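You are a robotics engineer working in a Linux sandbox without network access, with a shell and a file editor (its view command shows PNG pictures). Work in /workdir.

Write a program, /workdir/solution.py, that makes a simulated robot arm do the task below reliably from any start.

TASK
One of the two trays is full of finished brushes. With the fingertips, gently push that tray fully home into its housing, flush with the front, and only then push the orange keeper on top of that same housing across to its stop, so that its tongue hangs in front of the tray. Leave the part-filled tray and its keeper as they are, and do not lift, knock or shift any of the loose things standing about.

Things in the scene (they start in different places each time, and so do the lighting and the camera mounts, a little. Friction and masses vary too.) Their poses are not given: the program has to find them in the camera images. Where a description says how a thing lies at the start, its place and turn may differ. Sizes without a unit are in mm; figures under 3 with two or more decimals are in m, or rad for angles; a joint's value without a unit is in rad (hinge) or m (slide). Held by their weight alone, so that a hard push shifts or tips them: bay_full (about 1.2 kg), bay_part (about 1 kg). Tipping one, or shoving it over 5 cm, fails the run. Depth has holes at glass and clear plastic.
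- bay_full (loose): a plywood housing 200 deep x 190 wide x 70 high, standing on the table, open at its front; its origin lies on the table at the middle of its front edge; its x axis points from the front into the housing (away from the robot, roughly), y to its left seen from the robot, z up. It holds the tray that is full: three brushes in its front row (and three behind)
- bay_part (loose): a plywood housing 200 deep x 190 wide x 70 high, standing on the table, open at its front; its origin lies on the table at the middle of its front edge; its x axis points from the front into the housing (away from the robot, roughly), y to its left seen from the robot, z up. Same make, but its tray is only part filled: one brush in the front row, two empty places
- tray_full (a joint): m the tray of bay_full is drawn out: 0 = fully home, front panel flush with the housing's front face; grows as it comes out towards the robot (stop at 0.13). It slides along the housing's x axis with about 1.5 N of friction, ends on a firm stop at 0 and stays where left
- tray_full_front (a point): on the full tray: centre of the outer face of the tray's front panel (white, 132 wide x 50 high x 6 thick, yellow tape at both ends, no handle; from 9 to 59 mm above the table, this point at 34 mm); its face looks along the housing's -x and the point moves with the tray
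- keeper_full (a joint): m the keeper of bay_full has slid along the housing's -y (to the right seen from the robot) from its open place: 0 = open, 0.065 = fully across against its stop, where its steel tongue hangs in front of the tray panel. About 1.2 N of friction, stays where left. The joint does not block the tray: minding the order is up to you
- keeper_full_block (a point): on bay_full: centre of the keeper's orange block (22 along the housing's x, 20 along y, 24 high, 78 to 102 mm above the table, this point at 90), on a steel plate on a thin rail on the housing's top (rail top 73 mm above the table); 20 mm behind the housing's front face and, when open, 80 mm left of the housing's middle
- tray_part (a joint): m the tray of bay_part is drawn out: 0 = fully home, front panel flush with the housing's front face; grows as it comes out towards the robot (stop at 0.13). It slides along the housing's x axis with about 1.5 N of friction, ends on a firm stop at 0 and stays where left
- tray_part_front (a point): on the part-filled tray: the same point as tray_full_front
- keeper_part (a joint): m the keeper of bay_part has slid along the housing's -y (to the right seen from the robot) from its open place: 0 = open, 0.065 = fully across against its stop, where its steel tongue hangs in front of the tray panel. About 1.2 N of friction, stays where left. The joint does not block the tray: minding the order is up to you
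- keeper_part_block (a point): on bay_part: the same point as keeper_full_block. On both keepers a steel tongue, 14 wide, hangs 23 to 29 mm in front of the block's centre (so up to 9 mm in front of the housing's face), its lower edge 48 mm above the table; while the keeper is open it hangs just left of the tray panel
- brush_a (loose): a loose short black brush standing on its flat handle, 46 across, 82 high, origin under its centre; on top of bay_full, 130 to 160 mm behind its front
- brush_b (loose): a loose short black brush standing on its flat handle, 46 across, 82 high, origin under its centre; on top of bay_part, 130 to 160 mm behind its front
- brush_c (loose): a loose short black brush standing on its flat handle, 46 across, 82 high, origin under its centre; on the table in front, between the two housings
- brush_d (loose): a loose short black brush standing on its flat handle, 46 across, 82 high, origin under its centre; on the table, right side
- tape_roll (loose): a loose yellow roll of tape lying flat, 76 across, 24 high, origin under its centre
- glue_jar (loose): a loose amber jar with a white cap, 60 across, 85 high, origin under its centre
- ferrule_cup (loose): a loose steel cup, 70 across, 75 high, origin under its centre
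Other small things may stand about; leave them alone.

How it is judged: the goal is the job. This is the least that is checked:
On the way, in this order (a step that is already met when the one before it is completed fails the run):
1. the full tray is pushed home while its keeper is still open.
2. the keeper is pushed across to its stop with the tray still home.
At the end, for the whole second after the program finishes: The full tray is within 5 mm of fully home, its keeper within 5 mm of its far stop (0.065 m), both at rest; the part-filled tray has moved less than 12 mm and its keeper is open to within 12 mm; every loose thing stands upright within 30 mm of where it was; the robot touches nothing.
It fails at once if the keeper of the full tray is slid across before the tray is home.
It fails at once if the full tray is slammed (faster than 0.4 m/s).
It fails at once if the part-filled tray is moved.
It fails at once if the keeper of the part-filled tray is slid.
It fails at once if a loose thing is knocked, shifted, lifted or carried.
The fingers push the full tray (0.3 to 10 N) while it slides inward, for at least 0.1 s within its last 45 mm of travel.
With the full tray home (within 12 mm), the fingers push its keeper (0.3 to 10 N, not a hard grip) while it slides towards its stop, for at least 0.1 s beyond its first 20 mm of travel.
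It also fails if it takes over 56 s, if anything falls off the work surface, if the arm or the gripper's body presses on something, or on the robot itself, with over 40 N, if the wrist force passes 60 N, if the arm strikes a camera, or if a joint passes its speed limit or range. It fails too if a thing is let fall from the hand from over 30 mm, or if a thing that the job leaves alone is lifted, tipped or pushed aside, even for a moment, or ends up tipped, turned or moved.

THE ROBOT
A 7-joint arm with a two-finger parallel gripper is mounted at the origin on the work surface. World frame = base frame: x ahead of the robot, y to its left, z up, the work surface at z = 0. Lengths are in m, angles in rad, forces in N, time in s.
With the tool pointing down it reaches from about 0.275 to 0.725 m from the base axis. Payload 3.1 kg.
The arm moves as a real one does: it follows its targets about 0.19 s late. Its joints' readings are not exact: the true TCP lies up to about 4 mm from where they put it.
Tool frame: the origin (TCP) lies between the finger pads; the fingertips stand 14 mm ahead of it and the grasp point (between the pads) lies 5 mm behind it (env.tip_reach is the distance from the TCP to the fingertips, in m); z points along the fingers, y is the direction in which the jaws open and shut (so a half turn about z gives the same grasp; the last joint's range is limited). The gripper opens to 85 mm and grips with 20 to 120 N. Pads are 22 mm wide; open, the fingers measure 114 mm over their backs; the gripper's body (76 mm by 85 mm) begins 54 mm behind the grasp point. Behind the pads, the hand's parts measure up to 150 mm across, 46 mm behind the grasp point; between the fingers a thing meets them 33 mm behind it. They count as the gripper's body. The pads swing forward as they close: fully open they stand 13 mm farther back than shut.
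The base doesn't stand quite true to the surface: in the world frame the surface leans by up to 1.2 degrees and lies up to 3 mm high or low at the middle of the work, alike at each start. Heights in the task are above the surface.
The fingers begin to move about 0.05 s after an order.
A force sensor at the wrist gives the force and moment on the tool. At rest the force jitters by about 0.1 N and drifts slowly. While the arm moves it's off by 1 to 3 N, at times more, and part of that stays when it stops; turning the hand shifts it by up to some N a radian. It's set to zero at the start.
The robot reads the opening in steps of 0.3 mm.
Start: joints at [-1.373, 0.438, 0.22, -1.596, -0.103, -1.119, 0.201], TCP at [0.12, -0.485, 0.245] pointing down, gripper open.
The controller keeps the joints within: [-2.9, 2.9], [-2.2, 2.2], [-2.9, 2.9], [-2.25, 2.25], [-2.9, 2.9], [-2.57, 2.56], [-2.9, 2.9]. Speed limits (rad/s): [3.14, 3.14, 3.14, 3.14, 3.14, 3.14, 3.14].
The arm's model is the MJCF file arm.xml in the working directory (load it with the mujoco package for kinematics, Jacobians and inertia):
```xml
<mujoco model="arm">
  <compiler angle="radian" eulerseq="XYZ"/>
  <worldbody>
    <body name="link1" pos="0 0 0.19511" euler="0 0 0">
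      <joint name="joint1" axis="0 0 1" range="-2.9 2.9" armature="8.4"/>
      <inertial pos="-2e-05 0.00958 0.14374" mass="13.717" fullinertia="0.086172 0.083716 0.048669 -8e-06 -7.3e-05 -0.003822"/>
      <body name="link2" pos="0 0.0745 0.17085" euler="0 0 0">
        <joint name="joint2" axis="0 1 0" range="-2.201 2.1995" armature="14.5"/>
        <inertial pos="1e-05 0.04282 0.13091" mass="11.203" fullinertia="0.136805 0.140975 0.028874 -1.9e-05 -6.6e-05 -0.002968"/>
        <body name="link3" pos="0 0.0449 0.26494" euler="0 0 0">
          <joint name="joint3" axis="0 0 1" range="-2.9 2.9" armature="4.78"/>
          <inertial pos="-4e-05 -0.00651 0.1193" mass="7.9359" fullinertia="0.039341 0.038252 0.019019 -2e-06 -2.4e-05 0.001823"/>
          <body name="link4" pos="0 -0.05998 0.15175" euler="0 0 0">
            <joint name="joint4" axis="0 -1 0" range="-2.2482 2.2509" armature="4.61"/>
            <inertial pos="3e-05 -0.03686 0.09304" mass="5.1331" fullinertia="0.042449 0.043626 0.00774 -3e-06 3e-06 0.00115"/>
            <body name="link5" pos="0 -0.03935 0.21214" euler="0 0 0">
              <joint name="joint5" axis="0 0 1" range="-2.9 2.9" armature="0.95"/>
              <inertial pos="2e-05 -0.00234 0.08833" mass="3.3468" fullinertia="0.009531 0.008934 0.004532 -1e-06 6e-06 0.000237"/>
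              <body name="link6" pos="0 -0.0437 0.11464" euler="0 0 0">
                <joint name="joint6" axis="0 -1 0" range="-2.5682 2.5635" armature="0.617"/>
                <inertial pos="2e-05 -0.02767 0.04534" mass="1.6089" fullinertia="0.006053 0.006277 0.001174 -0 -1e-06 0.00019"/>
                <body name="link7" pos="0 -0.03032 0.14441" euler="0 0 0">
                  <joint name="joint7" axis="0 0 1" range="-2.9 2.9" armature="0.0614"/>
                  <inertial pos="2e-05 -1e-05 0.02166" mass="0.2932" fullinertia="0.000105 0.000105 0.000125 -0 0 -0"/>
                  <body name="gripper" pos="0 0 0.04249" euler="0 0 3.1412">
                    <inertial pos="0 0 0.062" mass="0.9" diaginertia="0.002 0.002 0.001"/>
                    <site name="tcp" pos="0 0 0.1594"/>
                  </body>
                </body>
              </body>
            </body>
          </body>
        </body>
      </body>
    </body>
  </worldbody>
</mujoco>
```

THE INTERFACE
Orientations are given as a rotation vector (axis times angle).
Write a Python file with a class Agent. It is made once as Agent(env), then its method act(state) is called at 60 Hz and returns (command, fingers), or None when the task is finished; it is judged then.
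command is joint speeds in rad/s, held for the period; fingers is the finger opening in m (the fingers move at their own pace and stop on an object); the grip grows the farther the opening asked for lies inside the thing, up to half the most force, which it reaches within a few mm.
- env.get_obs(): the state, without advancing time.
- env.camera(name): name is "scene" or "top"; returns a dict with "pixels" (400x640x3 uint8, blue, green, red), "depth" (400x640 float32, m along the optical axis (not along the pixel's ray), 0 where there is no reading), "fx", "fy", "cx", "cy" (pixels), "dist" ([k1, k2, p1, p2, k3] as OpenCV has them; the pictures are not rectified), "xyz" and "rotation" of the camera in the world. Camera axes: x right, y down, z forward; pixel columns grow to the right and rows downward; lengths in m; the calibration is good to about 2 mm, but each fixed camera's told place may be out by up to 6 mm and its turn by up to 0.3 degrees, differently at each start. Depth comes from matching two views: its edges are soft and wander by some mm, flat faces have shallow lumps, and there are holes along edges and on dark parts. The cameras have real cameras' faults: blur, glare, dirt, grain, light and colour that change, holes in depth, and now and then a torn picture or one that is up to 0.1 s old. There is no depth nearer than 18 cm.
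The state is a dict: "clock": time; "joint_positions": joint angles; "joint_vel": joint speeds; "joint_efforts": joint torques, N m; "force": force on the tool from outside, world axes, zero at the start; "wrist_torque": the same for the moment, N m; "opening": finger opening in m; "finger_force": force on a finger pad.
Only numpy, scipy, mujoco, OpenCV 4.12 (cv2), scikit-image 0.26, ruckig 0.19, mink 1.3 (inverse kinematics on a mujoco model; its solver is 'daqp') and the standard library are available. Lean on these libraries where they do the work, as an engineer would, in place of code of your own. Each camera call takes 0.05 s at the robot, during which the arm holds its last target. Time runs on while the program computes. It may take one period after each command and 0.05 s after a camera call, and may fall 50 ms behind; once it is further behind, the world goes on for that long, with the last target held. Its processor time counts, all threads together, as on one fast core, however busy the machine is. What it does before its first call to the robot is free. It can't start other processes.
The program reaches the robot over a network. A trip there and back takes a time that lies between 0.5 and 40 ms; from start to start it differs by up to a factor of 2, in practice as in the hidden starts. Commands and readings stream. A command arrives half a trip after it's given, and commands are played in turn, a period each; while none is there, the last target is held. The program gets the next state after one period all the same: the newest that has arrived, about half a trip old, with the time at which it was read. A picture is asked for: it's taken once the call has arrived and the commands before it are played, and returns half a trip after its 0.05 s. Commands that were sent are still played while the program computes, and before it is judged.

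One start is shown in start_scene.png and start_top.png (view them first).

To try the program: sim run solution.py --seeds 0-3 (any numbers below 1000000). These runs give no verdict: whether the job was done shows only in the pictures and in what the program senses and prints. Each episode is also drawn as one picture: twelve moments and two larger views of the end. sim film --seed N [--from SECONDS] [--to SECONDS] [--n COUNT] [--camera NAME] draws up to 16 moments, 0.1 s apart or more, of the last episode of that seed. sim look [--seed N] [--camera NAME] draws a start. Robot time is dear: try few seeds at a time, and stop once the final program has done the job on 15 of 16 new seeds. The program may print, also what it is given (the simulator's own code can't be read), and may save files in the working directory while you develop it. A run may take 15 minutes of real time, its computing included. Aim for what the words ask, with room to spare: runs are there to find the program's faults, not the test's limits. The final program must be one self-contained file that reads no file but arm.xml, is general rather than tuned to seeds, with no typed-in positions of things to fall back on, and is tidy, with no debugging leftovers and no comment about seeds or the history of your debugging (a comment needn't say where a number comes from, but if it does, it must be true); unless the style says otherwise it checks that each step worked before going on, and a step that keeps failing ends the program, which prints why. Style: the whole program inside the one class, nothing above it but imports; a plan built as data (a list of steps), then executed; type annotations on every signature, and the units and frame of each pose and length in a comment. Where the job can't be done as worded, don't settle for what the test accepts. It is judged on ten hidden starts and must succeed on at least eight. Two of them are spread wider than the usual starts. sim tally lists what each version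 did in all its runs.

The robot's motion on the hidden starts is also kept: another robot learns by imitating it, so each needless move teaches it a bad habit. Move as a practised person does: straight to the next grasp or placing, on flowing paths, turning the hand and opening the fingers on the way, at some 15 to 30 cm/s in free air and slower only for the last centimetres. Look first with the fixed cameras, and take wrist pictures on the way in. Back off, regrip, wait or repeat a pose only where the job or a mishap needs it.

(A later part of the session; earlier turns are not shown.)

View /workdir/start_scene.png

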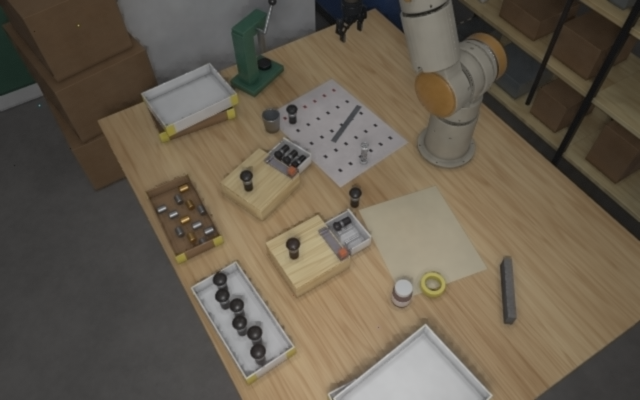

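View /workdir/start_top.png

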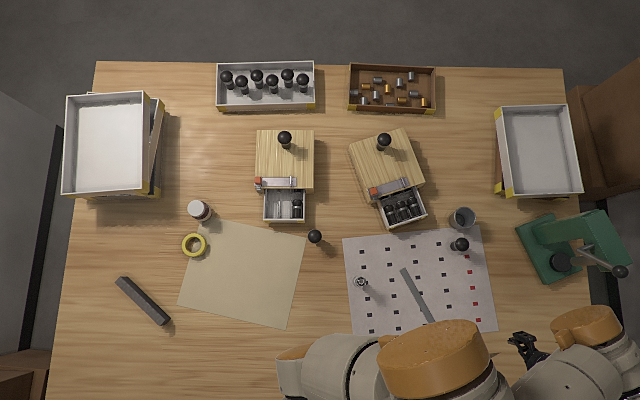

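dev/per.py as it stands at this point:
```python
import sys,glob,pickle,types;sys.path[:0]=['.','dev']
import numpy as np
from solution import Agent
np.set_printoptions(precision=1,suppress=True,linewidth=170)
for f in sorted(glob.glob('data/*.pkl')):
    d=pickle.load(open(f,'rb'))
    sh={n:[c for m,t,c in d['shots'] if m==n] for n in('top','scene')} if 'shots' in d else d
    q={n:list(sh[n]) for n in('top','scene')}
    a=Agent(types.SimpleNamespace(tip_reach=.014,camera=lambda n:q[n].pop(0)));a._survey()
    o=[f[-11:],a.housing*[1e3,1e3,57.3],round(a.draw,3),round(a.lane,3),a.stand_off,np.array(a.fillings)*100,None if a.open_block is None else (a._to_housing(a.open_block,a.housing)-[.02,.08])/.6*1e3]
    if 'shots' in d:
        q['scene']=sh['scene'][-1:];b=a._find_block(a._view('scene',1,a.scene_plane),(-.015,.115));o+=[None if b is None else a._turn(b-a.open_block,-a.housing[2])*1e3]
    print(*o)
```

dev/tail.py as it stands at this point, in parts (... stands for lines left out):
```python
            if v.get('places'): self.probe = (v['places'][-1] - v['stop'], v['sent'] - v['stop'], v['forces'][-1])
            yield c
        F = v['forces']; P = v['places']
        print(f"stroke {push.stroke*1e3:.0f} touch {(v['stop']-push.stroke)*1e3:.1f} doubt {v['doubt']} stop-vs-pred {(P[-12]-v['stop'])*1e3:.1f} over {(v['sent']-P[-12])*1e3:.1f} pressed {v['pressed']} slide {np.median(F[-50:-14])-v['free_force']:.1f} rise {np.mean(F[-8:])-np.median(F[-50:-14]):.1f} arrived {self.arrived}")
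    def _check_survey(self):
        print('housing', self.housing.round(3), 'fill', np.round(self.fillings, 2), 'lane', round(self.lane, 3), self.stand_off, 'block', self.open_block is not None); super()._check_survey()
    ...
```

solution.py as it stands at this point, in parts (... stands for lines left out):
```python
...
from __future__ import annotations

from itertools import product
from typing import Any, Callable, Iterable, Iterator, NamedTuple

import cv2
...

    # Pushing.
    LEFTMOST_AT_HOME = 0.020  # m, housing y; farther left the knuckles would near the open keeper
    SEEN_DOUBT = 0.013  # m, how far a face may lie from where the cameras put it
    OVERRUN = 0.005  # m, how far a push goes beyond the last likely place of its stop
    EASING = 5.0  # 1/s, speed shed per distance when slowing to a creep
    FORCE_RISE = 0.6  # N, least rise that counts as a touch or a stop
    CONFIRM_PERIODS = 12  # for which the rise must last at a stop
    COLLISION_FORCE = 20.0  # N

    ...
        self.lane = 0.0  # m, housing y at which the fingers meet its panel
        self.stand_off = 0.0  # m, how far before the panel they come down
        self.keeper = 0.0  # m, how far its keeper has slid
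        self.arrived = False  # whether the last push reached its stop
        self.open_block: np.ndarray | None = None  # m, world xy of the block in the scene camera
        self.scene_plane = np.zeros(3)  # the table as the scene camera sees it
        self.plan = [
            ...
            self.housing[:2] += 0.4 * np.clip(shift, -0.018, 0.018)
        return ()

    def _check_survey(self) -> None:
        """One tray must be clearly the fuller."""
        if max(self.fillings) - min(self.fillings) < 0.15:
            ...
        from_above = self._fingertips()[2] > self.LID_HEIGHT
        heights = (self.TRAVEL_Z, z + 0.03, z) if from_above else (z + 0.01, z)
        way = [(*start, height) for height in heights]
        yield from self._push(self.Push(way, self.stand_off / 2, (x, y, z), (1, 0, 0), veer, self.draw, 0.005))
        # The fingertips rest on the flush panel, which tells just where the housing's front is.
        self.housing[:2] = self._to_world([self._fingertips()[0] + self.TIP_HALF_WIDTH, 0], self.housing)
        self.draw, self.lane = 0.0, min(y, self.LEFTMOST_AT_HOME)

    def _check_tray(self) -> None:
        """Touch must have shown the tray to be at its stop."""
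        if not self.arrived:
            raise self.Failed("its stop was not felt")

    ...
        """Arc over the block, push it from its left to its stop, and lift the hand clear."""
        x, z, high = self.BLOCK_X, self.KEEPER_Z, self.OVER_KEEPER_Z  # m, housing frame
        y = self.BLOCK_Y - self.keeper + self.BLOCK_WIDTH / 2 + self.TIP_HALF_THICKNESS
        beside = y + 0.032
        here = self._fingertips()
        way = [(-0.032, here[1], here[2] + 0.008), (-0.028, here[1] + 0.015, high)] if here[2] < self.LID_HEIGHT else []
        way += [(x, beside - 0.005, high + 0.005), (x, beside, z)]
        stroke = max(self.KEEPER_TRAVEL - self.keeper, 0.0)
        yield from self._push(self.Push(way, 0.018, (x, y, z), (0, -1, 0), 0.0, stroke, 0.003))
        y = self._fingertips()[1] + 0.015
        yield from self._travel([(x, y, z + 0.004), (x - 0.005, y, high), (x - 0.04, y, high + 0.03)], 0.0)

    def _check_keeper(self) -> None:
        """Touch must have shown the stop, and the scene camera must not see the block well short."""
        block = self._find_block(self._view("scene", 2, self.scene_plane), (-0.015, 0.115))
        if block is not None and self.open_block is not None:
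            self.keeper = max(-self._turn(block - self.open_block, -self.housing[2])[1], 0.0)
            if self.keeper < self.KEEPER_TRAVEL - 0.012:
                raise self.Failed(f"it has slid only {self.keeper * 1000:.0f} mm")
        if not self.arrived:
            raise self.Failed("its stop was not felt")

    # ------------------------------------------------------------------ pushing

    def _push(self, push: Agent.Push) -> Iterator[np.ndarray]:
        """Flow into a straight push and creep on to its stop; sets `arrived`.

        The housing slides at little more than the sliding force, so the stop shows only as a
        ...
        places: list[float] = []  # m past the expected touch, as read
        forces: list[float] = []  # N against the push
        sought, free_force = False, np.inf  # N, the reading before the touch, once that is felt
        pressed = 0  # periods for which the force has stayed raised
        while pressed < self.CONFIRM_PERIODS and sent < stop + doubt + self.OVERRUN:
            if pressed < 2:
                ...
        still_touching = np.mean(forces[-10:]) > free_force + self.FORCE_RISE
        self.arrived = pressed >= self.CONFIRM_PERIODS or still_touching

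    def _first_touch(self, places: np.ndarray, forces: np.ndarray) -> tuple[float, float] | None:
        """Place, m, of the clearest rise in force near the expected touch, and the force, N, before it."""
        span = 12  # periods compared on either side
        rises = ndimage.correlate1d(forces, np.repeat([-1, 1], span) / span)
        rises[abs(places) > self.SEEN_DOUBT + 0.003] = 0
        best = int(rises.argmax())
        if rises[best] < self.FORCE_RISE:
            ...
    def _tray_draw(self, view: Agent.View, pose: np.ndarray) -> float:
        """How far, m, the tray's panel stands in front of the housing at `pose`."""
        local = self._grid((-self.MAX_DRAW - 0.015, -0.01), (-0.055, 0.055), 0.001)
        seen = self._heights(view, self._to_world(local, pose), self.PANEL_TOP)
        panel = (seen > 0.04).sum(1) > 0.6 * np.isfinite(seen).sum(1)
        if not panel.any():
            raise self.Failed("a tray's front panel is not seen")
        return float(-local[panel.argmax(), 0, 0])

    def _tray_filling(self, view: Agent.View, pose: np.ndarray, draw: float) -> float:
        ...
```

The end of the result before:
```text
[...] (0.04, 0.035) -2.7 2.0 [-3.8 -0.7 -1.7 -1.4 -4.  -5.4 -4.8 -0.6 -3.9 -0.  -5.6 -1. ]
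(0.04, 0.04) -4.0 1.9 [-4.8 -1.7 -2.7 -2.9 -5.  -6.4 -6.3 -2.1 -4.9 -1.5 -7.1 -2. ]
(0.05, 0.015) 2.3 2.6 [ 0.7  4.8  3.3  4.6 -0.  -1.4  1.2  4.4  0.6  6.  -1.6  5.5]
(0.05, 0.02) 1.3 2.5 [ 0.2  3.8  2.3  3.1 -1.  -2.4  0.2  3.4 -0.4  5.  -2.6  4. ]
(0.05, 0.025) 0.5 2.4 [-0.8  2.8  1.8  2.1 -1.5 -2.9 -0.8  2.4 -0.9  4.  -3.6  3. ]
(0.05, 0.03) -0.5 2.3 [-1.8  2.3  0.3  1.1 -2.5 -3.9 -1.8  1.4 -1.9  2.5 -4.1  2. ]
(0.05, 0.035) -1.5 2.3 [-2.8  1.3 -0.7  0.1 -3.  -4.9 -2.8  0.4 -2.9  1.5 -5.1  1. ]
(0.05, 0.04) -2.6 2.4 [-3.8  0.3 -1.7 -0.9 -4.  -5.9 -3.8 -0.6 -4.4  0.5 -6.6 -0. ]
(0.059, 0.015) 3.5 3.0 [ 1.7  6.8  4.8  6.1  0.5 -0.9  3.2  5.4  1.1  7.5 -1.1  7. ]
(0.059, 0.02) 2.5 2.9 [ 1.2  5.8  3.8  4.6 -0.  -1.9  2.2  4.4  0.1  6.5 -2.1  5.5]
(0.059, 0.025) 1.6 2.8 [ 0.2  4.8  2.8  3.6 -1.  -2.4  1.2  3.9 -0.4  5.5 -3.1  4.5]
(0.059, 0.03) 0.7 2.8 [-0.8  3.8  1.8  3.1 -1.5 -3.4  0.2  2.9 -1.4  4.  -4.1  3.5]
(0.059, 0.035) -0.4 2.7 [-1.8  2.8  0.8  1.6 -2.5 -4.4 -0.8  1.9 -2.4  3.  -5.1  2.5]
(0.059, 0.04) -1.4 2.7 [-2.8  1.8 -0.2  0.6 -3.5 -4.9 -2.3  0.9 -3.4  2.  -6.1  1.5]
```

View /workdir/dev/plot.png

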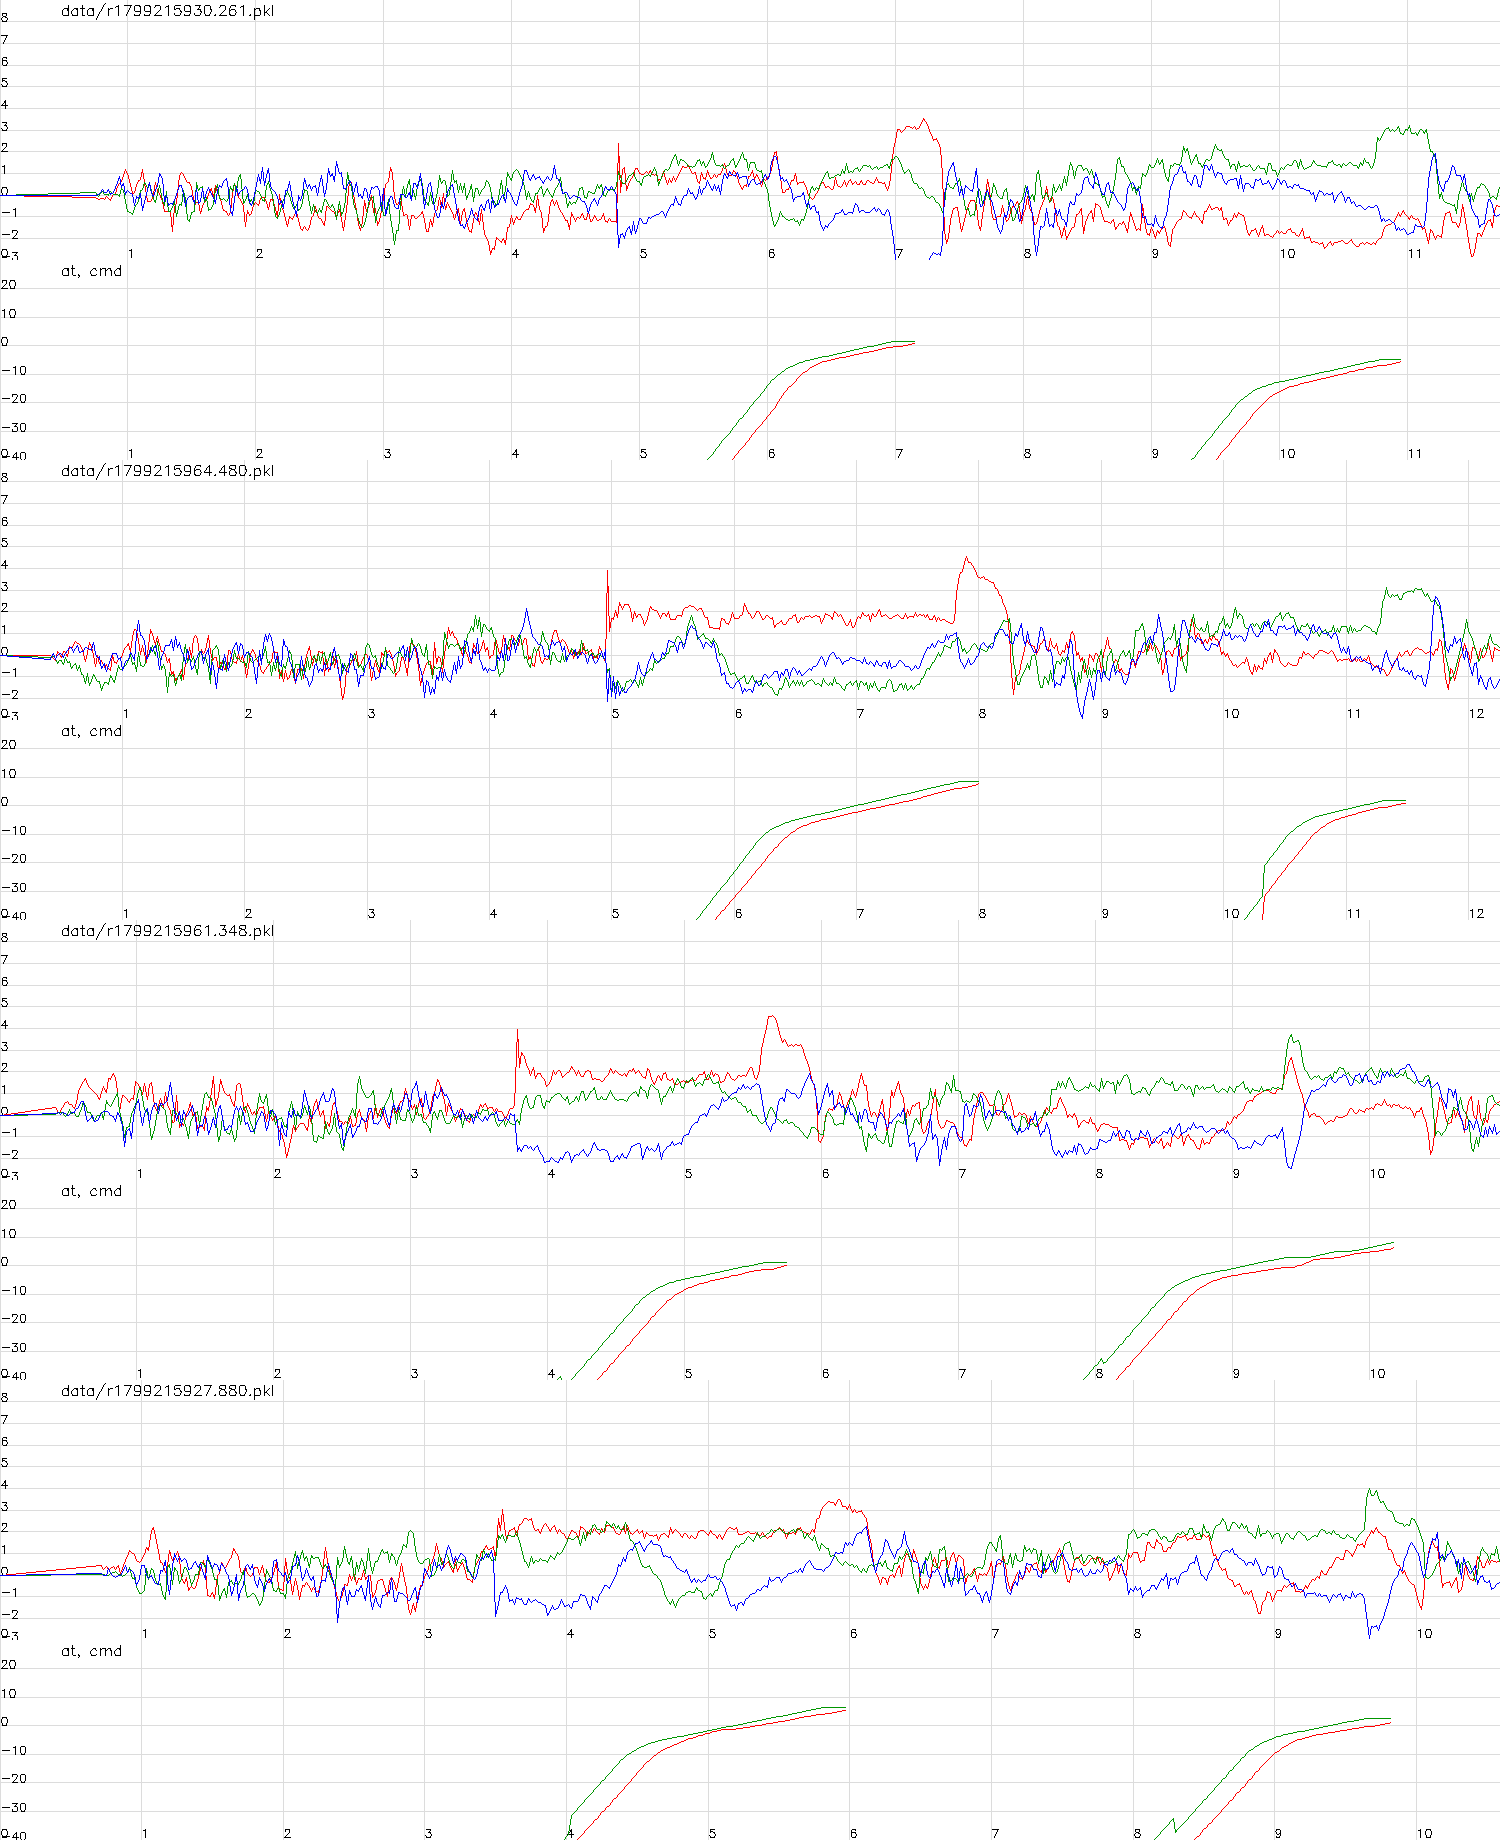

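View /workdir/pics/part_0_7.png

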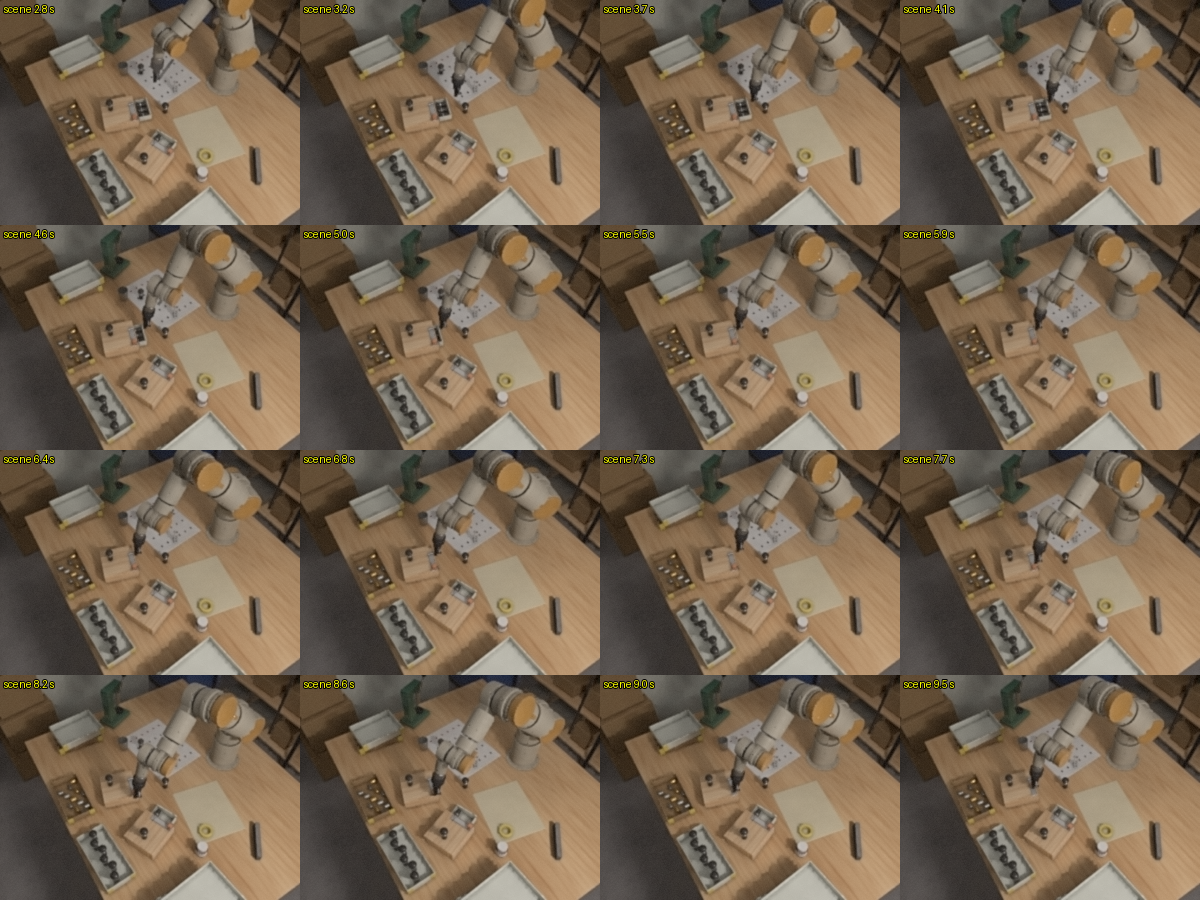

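```bash
cd /workdir; python - <<'E'
s=open('solution.py').read()
def rep(a,b):
    global s
    assert s.count(a)==1,a
    s=s.replace(a,b)
i=s.index('        pressed = 0  #');j=s.index('    def _first_touch')
s=s[:i]+'''        self.stop_felt = False
        while not self.stop_felt and sent < stop + doubt + self.OVERRUN:
            easing = self.CREEP_SPEED + self.EASING * (stop - doubt - sent)
            sent += self.DT * np.clip(easing, self.CREEP_SPEED, self.PUSH_SPEED)
            yield self._track(self._hand_at(touch + sent * course))
            places.append((self._fingertips() - touch) @ direction)
            forces.append(self.state["force"] @ against)
            if not sought and places[-1] > self.SEEN_DOUBT + 0.010:
                sought = True
                if felt := self._first_touch(np.array(places), np.array(forces)):
                    stop, doubt, free_force = felt[0] + push.stroke, push.slack, felt[1]
            if places[-1] > stop - doubt and len(forces) > 20:
                raised = np.median(forces[-40:-8]) + self.FORCE_RISE  # N
                if np.mean(forces[-3:]) > raised:
                    self.stop_felt = (yield from self._settle(against)) > raised
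        self.stroke_made = np.mean(forces[-10:]) > free_force + self.FORCE_RISE

    def _settle(self, against: np.ndarray) -> Generator[np.ndarray, None, float]:
        """Let the arm catch up; returns the mean force, N, along a world unit vector meanwhile."""
        forces = []
        for _ in range(self.SETTLE_PERIODS):
            yield self._track(self.hand)
            forces.append(self.state["force"] @ against)
        return float(np.mean(forces))

'''+s[j:]
rep("Callable, Iterable","Callable, Generator, Iterable")
rep("sets `arrived`.","sets `stop_felt` and `stroke_made`.")
rep("CONFIRM_PERIODS = 12  # for which the rise must last at a stop","SETTLE_PERIODS = 10  # over which the rise at a stop is confirmed")
rep('''        self.arrived = False  # whether the last push reached its stop
''','''        self.stop_felt = False  # whether the last push ended on a rise in force
        self.stroke_made = False  # whether it ran from a felt touch and was still in touch at its end
''')
rep('''        """Touch must have shown the tray to be at its stop."""
        if not self.arrived:''','''        """The stop must have been felt, or the tray pushed for more than it stood out."""
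        if not (self.stop_felt or self.stroke_made):''')
i=s.index('    def _check_keeper');j=s.index('    # ------------------------------------------------------------------ pushing')
s=s[:i]+'''    def _check_keeper(self) -> None:
        """The scene camera must see the block across; where it cannot find it, touch decides."""
        block = self._find_block(self._view("scene", 2, self.scene_plane), (-0.015, 0.115))
        if block is not None and self.open_block is not None:
            self.keeper = max(-self._turn(block - self.open_block, -self.housing[2])[1], 0.0)
            allowance = 0.012 if self.stop_felt else 0.0  # m; a felt stop is surer than the picture
            if self.keeper < self.KEEPER_TRAVEL - allowance:
                raise self.Failed(f"it has slid only {self.keeper * 1000:.0f} mm")
        elif not (self.stop_felt or self.stroke_made):
            raise self.Failed("its stop was neither felt nor seen")

'''+s[j:]
rep("SEEN_DOUBT = 0.013","SEEN_DOUBT = 0.015")
rep("rises[abs(places) > self.SEEN_DOUBT + 0.003] = 0","rises[abs(places) > self.SEEN_DOUBT] = 0")
rep("beside = y + 0.032","beside = y + 0.038")
rep("self.Push(way, 0.018,","self.Push(way, 0.022,")
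rep("self.draw, 0.005))","self.draw, 0.004))")
rep('''        seen = self._heights(view, self._to_world(local, pose), self.PANEL_TOP)
        panel = (seen > 0.04).sum(1) > 0.6 * np.isfinite(seen).sum(1)''','''        seen = self._heights(view, self._to_world(local, pose), self.PANEL_TOP / 2)
        panel = (seen > self.PANEL_TOP / 2).sum(1) > 0.65 * np.isfinite(seen).sum(1)''')
rep("        return float(-local[panel.argmax(), 0, 0])","        return float(0.0035 - local[panel.argmax(), 0, 0])  # blur draws the thin panel's edge inward")
open('solution.py','w').write(s)
t=open('dev/tail.py').read()
i=t.index('        print(f"stroke');j=t.index('    def _check_survey')
t=t[:i]+'''        print(f"stroke {push.stroke*1e3:.0f} touch {(v['stop']-push.stroke)*1e3:.1f} doubt {v['doubt']} stop-vs-pred {(P[-2]-v['stop'])*1e3:.1f} over {(v['sent']-P[-2])*1e3:.1f} slide {np.median(F[-50:-14])-v['free_force']:.1f} felt {self.stop_felt} made {self.stroke_made}")
'''+t[j:]
open('dev/tail.py','w').write(t)
E
python dev/per.py | cut -c1-90; cat solution.py
```

```text
813.083.pkl [619.4 148.8   8.6] 0.091 0.0 0.036 [76.1 23.7] [-7.8 10. ]
813.591.pkl [ 638.7 -216.8   13.6] 0.082 0.0 0.036 [23.4 78. ] [8.2 5.7]
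813.680.pkl [ 516.9 -108.2   14.4] 0.071 0.0 0.036 [28.4 76.1] [14.6 -6.5]
813.867.pkl [520.3 215.9 -11.6] 0.089 0.0 0.036 [22.7 80.8] [-11.    2.2]
826.842.pkl [ 509.9 -126.5    2.1] 0.101 0.0 0.036 [76.1 27.4] [ 7.9 -2.4]
827.910.pkl [590.3 130.   12.4] 0.089 0.0 0.036 [73.3 26.4] [-4.8 -1.1]
828.098.pkl [572.  191.5 -14.4] 0.107 0.0 0.036 [78.5 25.6] [13.3 12. ]
830.902.pkl [608.2 -83.8 -18. ] 0.082 -0.04 0.036 [25. 75.] [-8.3  3.6]
254.244.pkl [619.1 148.9   8.2] 0.091 0.0 0.036 [24.4 76.2] [-8.8  9.1] [  8.9 -89.7]
254.256.pkl [520.8 216.2 -11.7] 0.09 0.0 0.036 [80.5 23.4] [-11.4   3.4] [  2.1 -84.9]
256.614.pkl [ 516.9 -108.2   14.4] 0.071 0.0 0.036 [77.1 28.4] [14.2 -6.6] [ 17.  -35.9]
543.483.pkl [ 516.9 -108.2   14.4] 0.071 0.0 0.036 [77.1 28.4] [14.2 -6.6] [ -0.9 -69.3]
548.648.pkl [ 638.9 -216.8   13.6] 0.082 0.0 0.036 [23.1 78.9] [8.4 5.8] [  1.4 -67.2]
549.047.pkl [619.1 148.9   8.2] 0.091 0.0 0.036 [24.4 76.2] [-8.8  9.1] [  4.3 -66.2]
550.882.pkl [589.9 129.8  12.2] 0.089 0.0 0.036 [75.  25.7] [-5.1 -1.1] [  0.7 -68.9]
582.188.pkl [ 509.9 -126.5    2.1] 0.101 0.0 0.036 [76.1 27.4] [ 7.9 -2.4] [  0.4 -69.8]
586.804.pkl [572.  191.5 -14.4] 0.107 0.0 0.036 [78.5 25.6] [13.3 12. ] [ -0.8 -68.3]
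927.880.pkl [516.7 -66.3  25. ] 0.074 -0.02 0.02 [77.8 25. ] [ 2.4 10.1] [ -0.5 -70.9]
930.261.pkl [551.3 204.3  16.6] 0.09 0.0 0.036 [75.  22.1] [11.2 -1.6] [  2.1 -67.4]
930.829.pkl [607.8 -84.1 -18. ] 0.083 -0.04 0.036 [27.1 74.8] [-8.5  3.5] [  1.2 -70.5]
930.886.pkl [617.8 152.4  -3.5] 0.077 0.0 0.036 [80.2 24.9] [ 2.6 11. ] [  0.9 -68.9]
961.348.pkl [ 645.3 -122.6   13.9] 0.072 0.0 0.036 [23.4 78.6] [ 2.5 -3.7] [  0.8 -75.6]
964.480.pkl [549.8 242.3 -24. ] 0.095 0.0 0.036 [79.5 24.5] [8.3 4.1] [  0.7 -68.5]
"""Push the full brush tray home, then slide its keeper across."""
from __future__ import annotations

from itertools import product
from typing import Any, Callable, Generator, Iterable, Iterator, NamedTuple

import cv2
import mink
import mujoco
import numpy as np
from scipy import ndimage
from scipy.interpolate import BSpline
from scipy.optimize import least_squares
from scipy.spatial.transform import Rotation


class Agent:
    """Finds the full tray with the fixed cameras and makes two pushes with the fingers shut.

    Units are m, rad, s and N throughout. Frames:
      world    the robot's base frame.
      housing  origin on the table at the middle of the front edge; x inward, y left, z up.
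    A housing pose is (x, y, yaw) in the world. A hand pose is (x, y, z, yaw, lean) in the world:
    the middle of the fingertips, the hand's heading, and the angle from straight down by which
    the fingers point along that heading.
    """

    DT = 1 / 60  # s, control period
    START_JOINTS = (-1.373, 0.438, 0.22, -1.596, -0.103, -1.119, 0.201)  # rad
    ATTEMPTS = 3  # per step

    # Sizes, m, housing frame.
    LID_DEPTH, LID_WIDTH, LID_HEIGHT = 0.200, 0.190, 0.070
    PANEL_WIDTH, PANEL_TOP = 0.132, 0.059
    MAX_DRAW = 0.130
    BLOCK_X, BLOCK_Y, BLOCK_TOP, BLOCK_WIDTH = 0.020, 0.080, 0.102, 0.020  # keeper open
    KEEPER_TRAVEL = 0.065
    # Half sizes of the shut fingertips, m, along the tool's x and y.
    TIP_HALF_WIDTH, TIP_HALF_THICKNESS = 0.011, 0.012

    # Fingertip heights above the table, m.
    TRAY_Z, KEEPER_Z, OVER_KEEPER_Z, TRAVEL_Z = 0.040, 0.087, 0.135, 0.190
    # Fingertip speeds, m/s, and acceleration, m/s^2.
    FREE_SPEED, PUSH_SPEED, CREEP_SPEED = 0.28, 0.055, 0.010
    ACCELERATION = 0.7

    # Pushing.
    LEFTMOST_AT_HOME = 0.020  # m, housing y; farther left the knuckles would near the open keeper
    SEEN_DOUBT = 0.015  # m, how far a face may lie from where the cameras put it
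    OVERRUN = 0.005  # m, how far a push goes beyond the last likely place of its stop
    EASING = 5.0  # 1/s, speed shed per distance when slowing to a creep
    FORCE_RISE = 0.6  # N, least rise that counts as a touch or a stop
    SETTLE_PERIODS = 10  # over which the rise at a stop is confirmed
    COLLISION_FORCE = 20.0  # N

    class Failed(Exception):
        """A step did not work; the message says why."""

    class Step(NamedTuple):
        """One step of the plan: `do` gives joint speeds, rad/s; either part may raise Failed."""

        name: str
        do: Callable[[], Iterable[np.ndarray]]
        check: Callable[[], None]

    class Push(NamedTuple):
        """A straight push with the fingertips; m, housing frame."""

        way: list[tuple[float, float, float]]  # control points of the path to the run-up
        run_up: float  # straight run before the expected touch
        touch: tuple[float, float, float]  # fingertips at the expected first touch
        direction: tuple[float, float, float]  # unit vector of the slide
        veer: float  # drift of the fingertips along y, per length pushed
        stroke: float  # from the first touch to the stop
        slack: float  # by how much the stroke may be wrong

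    class View(NamedTuple):
        """What one camera sees."""

        pixels: np.ndarray  # blue, green, red
        points: np.ndarray  # per pixel: world x, y and height above the table, m; NaN if unknown
        plane: np.ndarray  # the table in the world, (a, b, c) of z = a x + b y + c, m
        camera: dict[str, Any]  # calibration

    def __init__(self, env: Any) -> None:
        self.env = env
        model = mujoco.MjModel.from_xml_path("arm.xml")
        self.target = mink.Configuration(model)  # the joints as commanded
        self.actual = mink.Configuration(model)  # the joints as read
        self.hand_task = mink.FrameTask("tcp", "site", position_cost=1.0, orientation_cost=0.3)
        self.posture_task = mink.PostureTask(model, cost=[0, 0, 0.02, 0, 0.003, 0, 0], gain=0.02)
        self.limits = [
            mink.ConfigurationLimit(model, min_distance_from_limits=0.02),
            mink.VelocityLimit(model, {model.joint(i).name: 1.5 for i in range(model.njnt)}),
        ]
        self.state: dict[str, Any] = {}
        self.hand = np.zeros(5)  # hand pose last commanded
        self.housing = np.zeros(3)  # housing pose of the full tray's housing
        self.table = np.zeros(3)  # plane, as in View
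        self.fillings: list[float] = []  # how full each tray looks, 0 to 1
        self.draw = 0.0  # m, how far the full tray stands out
        self.lane = 0.0  # m, housing y at which the fingers meet its panel
        self.stand_off = 0.0  # m, how far before the panel they come down
        self.keeper = 0.0  # m, how far its keeper has slid
        self.stop_felt = False  # whether the last push ended on a rise in force
        self.stroke_made = False  # whether it ran from a felt touch and was still in touch at its end
        self.open_block: np.ndarray | None = None  # m, world xy of the block in the scene camera
        self.scene_plane = np.zeros(3)  # the table as the scene camera sees it
        self.plan = [
            self.Step("find the full tray", self._survey, self._check_survey),
            self.Step("push the tray home", self._close_tray, self._check_tray),
            self.Step("push the keeper across", self._close_keeper, self._check_keeper),
        ]
        self.commands = self._execute()

    def act(self, state: dict[str, Any]) -> tuple[np.ndarray, float] | None:
        """Joint speeds, rad/s, and finger opening, m; None once the plan has ended."""
        self.state = state
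        speeds = next(self.commands, None)
        return None if speeds is None else (speeds, 0.0)

    # ------------------------------------------------------------------ the plan

    def _execute(self) -> Iterator[np.ndarray]:
        """Run the plan, checking each step; a step that keeps failing ends the program."""
        joints = self.state["joint_positions"]
        # At rest the arm hangs a little below its first target, and speeds add to that target.
        if np.allclose(joints, self.START_JOINTS, atol=0.02):
            joints = np.array(self.START_JOINTS)
        self.target.update(joints)
        self.posture_task.set_target(joints)
        self.hand = self._hand_pose(self.target)
        for step in self.plan:
            for _ in range(self.ATTEMPTS):
                try:
                    yield from step.do()
                    step.check()
                    break
                except self.Failed as reason:
                    print(f"Could not {step.name}: {reason}.")
            else:
                print(f"Stopping after {self.ATTEMPTS} attempts to {step.name}.")
                return
        print("The full tray is home and its keeper is across.")

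    def _survey(self) -> Iterable[np.ndarray]:
        """Locate the full tray and its housing, without moving."""
        top, scene = self._view("top", 3), self._view("scene", 2)
        poses = self._find_housings(top)
        draws = [self._tray_draw(top, pose) for pose in poses]
        self.fillings = [self._tray_filling(top, pose, draw) for pose, draw in zip(poses, draws)]
        full = int(np.argmax(self.fillings))
        self.housing, self.draw = poses[full], draws[full]
        self.lane, self.stand_off = self._clear_approach(top)
        # The two cameras' mounting errors are independent, so their estimates are blended.
        self.table, self.scene_plane = (top.plane + scene.plane) / 2, scene.plane
        self.open_block = self._find_block(scene, (0.045, 0.115))
        if self.open_block is not None:
            shift = self.open_block - self._to_world([self.BLOCK_X, self.BLOCK_Y], self.housing)  # m, world
            self.housing[:2] += 0.4 * np.clip(shift, -0.018, 0.018)
        return ()

    def _check_survey(self) -> None:
        """One tray must be clearly the fuller."""
        if max(self.fillings) - min(self.fillings) < 0.15:
            raise self.Failed("the two trays look equally full")

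    def _close_tray(self) -> Iterator[np.ndarray]:
        """Swing over, come down in front of the panel and push it home."""
        x, y, z = -self.draw - self.TIP_HALF_WIDTH, self.lane, self.TRAY_Z  # m, housing frame
        veer = min(self.LEFTMOST_AT_HOME - y, 0) / max(self.draw, 0.05)
        start = (x - self.stand_off, y - veer * self.stand_off)
        from_above = self._fingertips()[2] > self.LID_HEIGHT
        heights = (self.TRAVEL_Z, z + 0.03, z) if from_above else (z + 0.01, z)
        way = [(*start, height) for height in heights]
        yield from self._push(self.Push(way, self.stand_off / 2, (x, y, z), (1, 0, 0), veer, self.draw, 0.004))
        # The fingertips rest on the flush panel, which tells just where the housing's front is.
        self.housing[:2] = self._to_world([self._fingertips()[0] + self.TIP_HALF_WIDTH, 0], self.housing)
        self.draw, self.lane = 0.0, min(y, self.LEFTMOST_AT_HOME)

    def _check_tray(self) -> None:
        """The stop must have been felt, or the tray pushed for more than it stood out."""
        if not (self.stop_felt or self.stroke_made):
            raise self.Failed("its stop was not felt")

    def _close_keeper(self) -> Iterator[np.ndarray]:
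        """Arc over the block, push it from its left to its stop, and lift the hand clear."""
        x, z, high = self.BLOCK_X, self.KEEPER_Z, self.OVER_KEEPER_Z  # m, housing frame
        y = self.BLOCK_Y - self.keeper + self.BLOCK_WIDTH / 2 + self.TIP_HALF_THICKNESS
        beside = y + 0.038
        here = self._fingertips()
        way = [(-0.032, here[1], here[2] + 0.008), (-0.028, here[1] + 0.015, high)] if here[2] < self.LID_HEIGHT else []
        way += [(x, beside - 0.005, high + 0.005), (x, beside, z)]
        stroke = max(self.KEEPER_TRAVEL - self.keeper, 0.0)
        yield from self._push(self.Push(way, 0.022, (x, y, z), (0, -1, 0), 0.0, stroke, 0.003))
        y = self._fingertips()[1] + 0.015
        yield from self._travel([(x, y, z + 0.004), (x - 0.005, y, high), (x - 0.04, y, high + 0.03)], 0.0)

    def _check_keeper(self) -> None:
        """The scene camera must see the block across; where it cannot find it, touch decides."""
        block = self._find_block(self._view("scene", 2, self.scene_plane), (-0.015, 0.115))
        if block is not None and self.open_block is not None:
            self.keeper = max(-self._turn(block - self.open_block, -self.housing[2])[1], 0.0)
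            allowance = 0.012 if self.stop_felt else 0.0  # m; a felt stop is surer than the picture
            if self.keeper < self.KEEPER_TRAVEL - allowance:
                raise self.Failed(f"it has slid only {self.keeper * 1000:.0f} mm")
        elif not (self.stop_felt or self.stroke_made):
            raise self.Failed("its stop was neither felt nor seen")

    # ------------------------------------------------------------------ pushing

    def _push(self, push: Agent.Push) -> Iterator[np.ndarray]:
        """Flow into a straight push and creep on to its stop; sets `stop_felt` and `stroke_made`.

        The housing slides at little more than the sliding force, so the stop shows only as a
        small rise. The first touch tells where to expect it, and how far to go without it.
        """
        touch, direction = np.array(push.touch), np.array(push.direction)
        against = -np.r_[self._turn(direction[:2], self.housing[2]), 0]  # unit vector, world
        course = direction + [0, push.veer, 0]
        sent = -push.run_up  # m past the expected touch, as commanded
        yield from self._travel([*push.way, touch + sent * course], self.PUSH_SPEED)

        stop, doubt = push.stroke, self.SEEN_DOUBT  # m past the expected touch, and give or take
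        places: list[float] = []  # m past the expected touch, as read
        forces: list[float] = []  # N against the push
        sought, free_force = False, np.inf  # N, the reading before the touch, once that is felt
        self.stop_felt = False
        while not self.stop_felt and sent < stop + doubt + self.OVERRUN:
            easing = self.CREEP_SPEED + self.EASING * (stop - doubt - sent)
            sent += self.DT * np.clip(easing, self.CREEP_SPEED, self.PUSH_SPEED)
            yield self._track(self._hand_at(touch + sent * course))
            places.append((self._fingertips() - touch) @ direction)
            forces.append(self.state["force"] @ against)
            if not sought and places[-1] > self.SEEN_DOUBT + 0.010:
                sought = True
                if felt := self._first_touch(np.array(places), np.array(forces)):
                    stop, doubt, free_force = felt[0] + push.stroke, push.slack, felt[1]
            if places[-1] > stop - doubt and len(forces) > 20:
                raised = np.median(forces[-40:-8]) + self.FORCE_RISE  # N
                if np.mean(forces[-3:]) > raised:
                    self.stop_felt = (yield from self._settle(against)) > raised
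        self.stroke_made = np.mean(forces[-10:]) > free_force + self.FORCE_RISE

    def _settle(self, against: np.ndarray) -> Generator[np.ndarray, None, float]:
< truncated 59 characters > along a world unit vector meanwhile."""
        forces = []
        for _ in range(self.SETTLE_PERIODS):
            yield self._track(self.hand)
            forces.append(self.state["force"] @ against)
        return float(np.mean(forces))

    def _first_touch(self, places: np.ndarray, forces: np.ndarray) -> tuple[float, float] | None:
        """Place, m, of the clearest rise in force near the expected touch, and the force, N, before it."""
        span = 12  # periods compared on either side
        rises = ndimage.correlate1d(forces, np.repeat([-1, 1], span) / span)
        rises[abs(places) > self.SEEN_DOUBT] = 0
        best = int(rises.argmax())
        if rises[best] < self.FORCE_RISE:
            return None
        return places[best], float(np.mean(forces[max(best - span, 0) : max(best, 1)]))

    # ------------------------------------------------------------------ moving

    def _travel(self, way: list[Any], end_speed: float) -> Iterator[np.ndarray]:
        """Follow a smooth curve along control points (m, housing frame), ending at end_speed, m/s."""
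        points = [self.hand, *map(self._hand_at, way)]
        if np.linalg.norm((points[1] - points[0])[:2]) > 0.2:  # a long move swings around the base
            middle = (points[0] + points[1]) / 2
            middle[:2] *= np.mean([np.linalg.norm(p[:2]) for p in points[:2]]) / np.linalg.norm(middle[:2])
            points.insert(1, middle)
        curve = BSpline(np.r_[0, 0, 0, np.linspace(0, 1, len(points) - 2), 1, 1, 1], points, 3)
        u = np.linspace(0, 1, 600)
        first, second = curve(u, 1)[:, :3], curve(u, 2)[:, :3]
        curvature = np.linalg.norm(np.cross(first, second), axis=1) / (np.linalg.norm(first, axis=1) ** 3 + 1e-12)
        along = np.r_[0, np.cumsum(np.linalg.norm(np.diff(curve(u)[:, :3], axis=0), axis=1))]
        # Highest squared speed that the bends allow, then what speeding up and braking allow.
        squared = np.minimum(self.FREE_SPEED**2, self.ACCELERATION / (curvature + 1e-6))
        squared[[0, -1]] = 0, end_speed**2
        ramp = 2 * self.ACCELERATION * along
        squared = np.minimum.accumulate(squared - ramp) + ramp
        squared = np.minimum.accumulate((squared + ramp)[::-1])[::-1] - ramp
        speed = np.sqrt(np.maximum(squared, 1e-8))
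        times = np.r_[0, np.cumsum(2 * np.diff(along) / (speed[1:] + speed[:-1]))]
        ticks = np.linspace(0, times[-1], int(times[-1] / self.DT) + 2)[1:]
        for hand in curve(np.interp(ticks, times, u)):
            yield self._track(hand)

    def _track(self, hand: np.ndarray) -> np.ndarray:
        """Joint speeds, rad/s, that take the commanded arm to a hand pose in one period."""
        if np.linalg.norm(self.state["force"]) > self.COLLISION_FORCE:
            raise self.Failed("the hand has run into something")
        self.hand = hand
        turn = Rotation.from_euler("ZYX", [hand[3], -hand[4], np.pi]).as_matrix()
        tcp = hand[:3] - self.env.tip_reach * turn[:, 2]
        self.hand_task.set_target(mink.SE3.from_rotation_and_translation(mink.SO3.from_matrix(turn), tcp))
        speeds = mink.solve_ik(
            self.target, [self.hand_task, self.posture_task], self.DT, "daqp", damping=1e-4, limits=self.limits
        )
        self.target.integrate_inplace(speeds, self.DT)
        return speeds

    def _hand_at(self, point: Any) -> np.ndarray:
        """Hand pose with the fingertips at a point, m, housing frame.

        The lean keeps the knuckles off the housing and the wrist within the arm's reach.
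        """
        xy = self._to_world(point[:2], self.housing)
        lean = np.interp(np.linalg.norm(xy), [0.30, 0.40, 0.56, 0.70, 0.86], np.radians([-14, 0, 12, 12, 31]))
        return np.r_[xy, self._table_z(xy, self.table) + point[2], self.housing[2], lean]

    def _hand_pose(self, arm: mink.Configuration) -> np.ndarray:
        """Hand pose of a joint configuration."""
        tcp = arm.get_transform_frame_to_world("tcp", "site")
        turn = tcp.rotation().as_matrix()
        yaw, pitch, _ = Rotation.from_matrix(turn).as_euler("ZYX")
        return np.r_[tcp.translation() + self.env.tip_reach * turn[:, 2], yaw, -pitch]

    def _fingertips(self) -> np.ndarray:
        """Where the joint readings put the fingertips, m, housing frame."""
        self.actual.update(self.state["joint_positions"])
        tip = self._hand_pose(self.actual)
        return np.r_[self._to_housing(tip[:2], self.housing), tip[2] - self._table_z(tip[:2], self.table)]

    # ------------------------------------------------------------------ seeing

    def _view(self, name: str, count: int, plane: np.ndarray | None = None) -> Agent.View:
        """Merge `count` pictures; the table is fitted unless its plane is given."""
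        shots = [self.env.camera(name) for _ in range(count)]
        camera = shots[0]
        depths = np.sort([shot["depth"] for shot in shots], axis=0)  # holes sort first
        median = np.minimum((count + (depths == 0).sum(0)) // 2, count - 1)
        depth = np.take_along_axis(depths, median[None], 0)[0]
        depth[depth == 0] = np.nan
        lens = np.array([[camera["fx"], 0, camera["cx"]], [0, camera["fy"], camera["cy"]], [0, 0, 1]])
        pixels = np.mean([shot["pixels"] for shot in shots], axis=0, dtype=np.float32)
        if np.any(camera["dist"]):
            maps = cv2.initUndistortRectifyMap(lens, camera["dist"], None, lens, depth.shape[::-1], cv2.CV_32FC1)
            depth = cv2.remap(depth, *maps, cv2.INTER_NEAREST, borderValue=np.nan)
            pixels = cv2.remap(pixels, *maps, cv2.INTER_LINEAR)
        row, column = np.indices(depth.shape, dtype=np.float32)
        to_world = Rotation.from_rotvec(camera["rotation"]).as_matrix() @ np.linalg.inv(lens)
        points = cv2.transform(cv2.merge([column * depth, row * depth, depth]), np.c_[to_world, camera["xyz"]])
        if plane is None:
            plane = self._fit_table(points[::3, ::3].reshape(-1, 3))
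        points[..., 2] -= self._table_z(points[..., :2], plane)
        return self.View(pixels, points, plane, camera)

    def _fit_table(self, points: np.ndarray) -> np.ndarray:
        """Plane through the low points (m, world) of the area in front of the robot."""
        x, y, z = points.T
        points = points[(x > 0.25) & (x < 0.8) & (abs(y) < 0.45) & (abs(z) < 0.035)]
        if len(points) < 500:
            raise self.Failed("the table is not seen")
        basis = np.c_[points[:, :2], np.ones(len(points))]
        keep = np.ones(len(points), bool)
        for band in (0.015, 0.008, 0.005, 0.005):  # m
            plane = np.linalg.lstsq(basis[keep], points[keep, 2], rcond=None)[0]
            keep = abs(basis @ plane - points[:, 2]) < band
        return plane

    def _sample(self, view: Agent.View, image: np.ndarray, xy: np.ndarray, height: float) -> np.ndarray:
        """Values of a per-pixel image where a grid of world xy, `height` above the table, falls; m."""
        camera = view.camera
        world = np.dstack([xy, self._table_z(xy, view.plane) + height])
        local = (world - camera["xyz"]) @ Rotation.from_rotvec(camera["rotation"]).as_matrix()
        pixel = local[..., :2] / local[..., 2:] * [camera["fx"], camera["fy"]] + [camera["cx"], camera["cy"]]
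        return cv2.remap(image, pixel.astype(np.float32), None, cv2.INTER_LINEAR, borderMode=cv2.BORDER_REPLICATE)

    def _heights(self, view: Agent.View, xy: np.ndarray, height: float) -> np.ndarray:
        """Heights, m, of what the camera sees through a grid of world xy, `height` above the table."""
        return self._sample(view, np.ascontiguousarray(view.points[..., 2]), xy, height)

    def _find_housings(self, view: Agent.View) -> list[np.ndarray]:
        """Poses of the two best matches to a lid with a lower tray at its front."""
        cell = 0.008  # m
        world = self._grid((0.25, 1.05), (-0.62, 0.62), cell)
        seen = self._heights(view, world, self.LID_HEIGHT)
        lid = np.select([abs(seen - self.LID_HEIGHT) < 0.012, seen < self.LID_HEIGHT], [1, -1], 0)
        layers = np.dstack([lid, (seen > 0.008) & (seen < self.PANEL_TOP)]).astype(np.float32)
        half = 21  # cells from a template's middle to its border
        patch = self._grid((-half * cell, half * cell), (-half * cell, half * cell), cell)
        middle = np.array([self.LID_DEPTH / 2, 0])  # m, housing frame
        yaws = np.radians(np.arange(-60, 61, 5))
        scores = []
        for yaw in yaws:
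            local = self._turn(patch, -yaw) + middle
            edge = self._lid_distance(local)
            inside, rim = edge < 0, (edge >= 0) & (edge < 0.02)
            tray = (abs(local[..., 0] + 0.03) < 0.03) & (abs(local[..., 1]) < self.PANEL_WIDTH / 2)
            template = np.dstack([0.5 * inside / inside.sum() - 0.3 * rim / rim.sum(), 0.2 * tray / tray.sum()])
            scores.append(cv2.matchTemplate(layers, template.astype(np.float32), cv2.TM_CCORR))
        scores, centres = np.array(scores), world[half:-half, half:-half]
        poses = []
        for _ in range(2):
            k, i, j = np.unravel_index(scores.argmax(), scores.shape)
            if scores[k, i, j] < 0.5:
                raise self.Failed("two housings are not seen")
            poses.append(self._refine_housing(view, np.r_[centres[i, j] - self._turn(middle, yaws[k]), yaws[k]]))
            scores[:, np.linalg.norm(centres - centres[i, j], axis=-1) < 0.17] = -1
        return poses

    def _refine_housing(self, view: Agent.View, pose: np.ndarray) -> np.ndarray:
        """Housing pose from a fit of the lid's outline, starting from a rough pose."""
        local = self._grid((-0.02, 0.22), (-0.115, 0.115), 0.003)
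        world = self._to_world(local, pose)
        seen = self._heights(view, world, self.LID_HEIGHT)
        use = (abs(self._lid_distance(local)) < 0.018) & (seen < self.LID_HEIGHT + 0.012)
        world, on_lid = world[use], np.clip((seen[use] - 0.045) / 0.02, 0, 1)

        def misfit(guess: np.ndarray) -> np.ndarray:
            """The guess is a housing pose and a margin, m, by which blur widens the lid."""
            edge = self._lid_distance(self._to_housing(world, guess)) - guess[3]
            return 0.5 - 0.5 * np.tanh(edge / 0.003) - on_lid

        fit = least_squares(misfit, np.r_[pose, 0], x_scale=[1, 1, 10, 1], loss="soft_l1", f_scale=0.3, max_nfev=15)
        return fit.x[:3]

    def _tray_draw(self, view: Agent.View, pose: np.ndarray) -> float:
        """How far, m, the tray's panel stands in front of the housing at `pose`."""
        local = self._grid((-self.MAX_DRAW - 0.015, -0.01), (-0.055, 0.055), 0.001)
        seen = self._heights(view, self._to_world(local, pose), self.PANEL_TOP / 2)
        panel = (seen > self.PANEL_TOP / 2).sum(1) > 0.65 * np.isfinite(seen).sum(1)
        if not panel.any():
            raise self.Failed("a tray's front panel is not seen")
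        return float(0.0035 - local[panel.argmax(), 0, 0])  # blur draws the thin panel's edge inward

    def _tray_filling(self, view: Agent.View, pose: np.ndarray, draw: float) -> float:
        """Share of the tray's front row in which its floor is covered; draw in m."""
        local = self._grid((-draw + 0.018, -draw + np.clip(draw - 0.012, 0.024, 0.06)), (-0.052, 0.052), 0.002)
        seen = self._heights(view, self._to_world(local, pose), 0.04)
        return float(1 - np.mean(seen < 0.026))  # holes in depth count as black brushes

    def _clear_approach(self, view: Agent.View) -> tuple[float, float]:
        """Lane and stand-off, m, that keep the fingers clear of whatever stands before the tray."""
        height = view.points[..., 2]
        x, y = self._to_housing(view.points[(height > 0.035) & (height < 0.15), :2], self.housing).T
        own = (x > -self.draw - 0.012) & (abs(y) < self.PANEL_WIDTH / 2 + 0.012)
        others = ~own & (x > -0.3) & (x < -0.025) & (abs(y) < 0.15)
        x, y = x[others], y[others]

        def merit(choice: tuple[float, float]) -> float:
            """Room for the fingers, m, up to what is ample, less a little for an unusual choice."""
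            lane, stand_off = choice
            rear = -self.draw - stand_off - 2 * self.TIP_HALF_WIDTH  # m, housing x
            gaps = np.hypot(np.maximum(rear - x, 0), y - lane)
            room = np.sort(np.r_[gaps, np.full(4, 0.055)])[3]  # the three nearest points may be strays
            return room - 0.1 * abs(lane) + 0.1 * stand_off

        return max(product(np.linspace(-0.045, 0.045, 19), (0.020, 0.028, 0.036)), key=merit)

    def _find_block(self, view: Agent.View, ys: tuple[float, float]) -> np.ndarray | None:
        """World xy, m, of the orange block, sought along its rail over a range of housing y."""
        cell = 0.002  # m
        world = self._to_world(self._grid((-0.015, 0.055), ys, cell), self.housing)
        colour = self._sample(view, view.pixels, world, self.BLOCK_TOP - 0.004)
        _, green, red = cv2.split(colour + 0.5 * np.median(colour) + 1)  # the lift mutes tinted blacks
        redness = ndimage.gaussian_filter(np.log(red / green), 0.003 / cell)
        contrast = redness - np.percentile(redness, 75)
        if contrast.max() < 0.09:
            return None
        labels, _ = ndimage.label(contrast > 0.5 * contrast.max())
        return world[labels == labels.flat[contrast.argmax()]].mean(0)

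    # ------------------------------------------------------------------ geometry

    def _lid_distance(self, xy: np.ndarray) -> np.ndarray:
        """Distance, m, from the lid's outline of points in the housing frame; negative inside."""
        along = abs(xy[..., 0] - self.LID_DEPTH / 2) - self.LID_DEPTH / 2
        return np.maximum(along, abs(xy[..., 1]) - self.LID_WIDTH / 2)

    def _to_world(self, xy: Any, pose: np.ndarray) -> np.ndarray:
        """World xy, m, of points given in the frame of the housing at `pose`."""
        return self._turn(np.asarray(xy), pose[2]) + pose[:2]

    def _to_housing(self, xy: np.ndarray, pose: np.ndarray) -> np.ndarray:
        """World xy, m, expressed in the frame of the housing at `pose`."""
        return self._turn(xy - pose[:2], -pose[2])

    @staticmethod
    def _turn(xy: np.ndarray, yaw: float) -> np.ndarray:
        """Plane vectors turned by yaw, rad."""
        cos, sin = np.cos(yaw), np.sin(yaw)
        return xy @ np.array([[cos, sin], [-sin, cos]])

    @staticmethod
    def _table_z(xy: np.ndarray, plane: np.ndarray) -> np.ndarray:
        """World z, m, of the table under world xy."""
        return xy @ plane[:2] + plane[2]

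    @staticmethod
    def _grid(xs: tuple[float, float], ys: tuple[float, float], cell: float) -> np.ndarray:
        """Regular grid of xy over two closed ranges, m; x grows along the first axis."""
        axes = [np.arange(low, high + cell / 2, cell) for low, high in (xs, ys)]
        return np.dstack(np.meshgrid(*axes, indexing="ij"))
```

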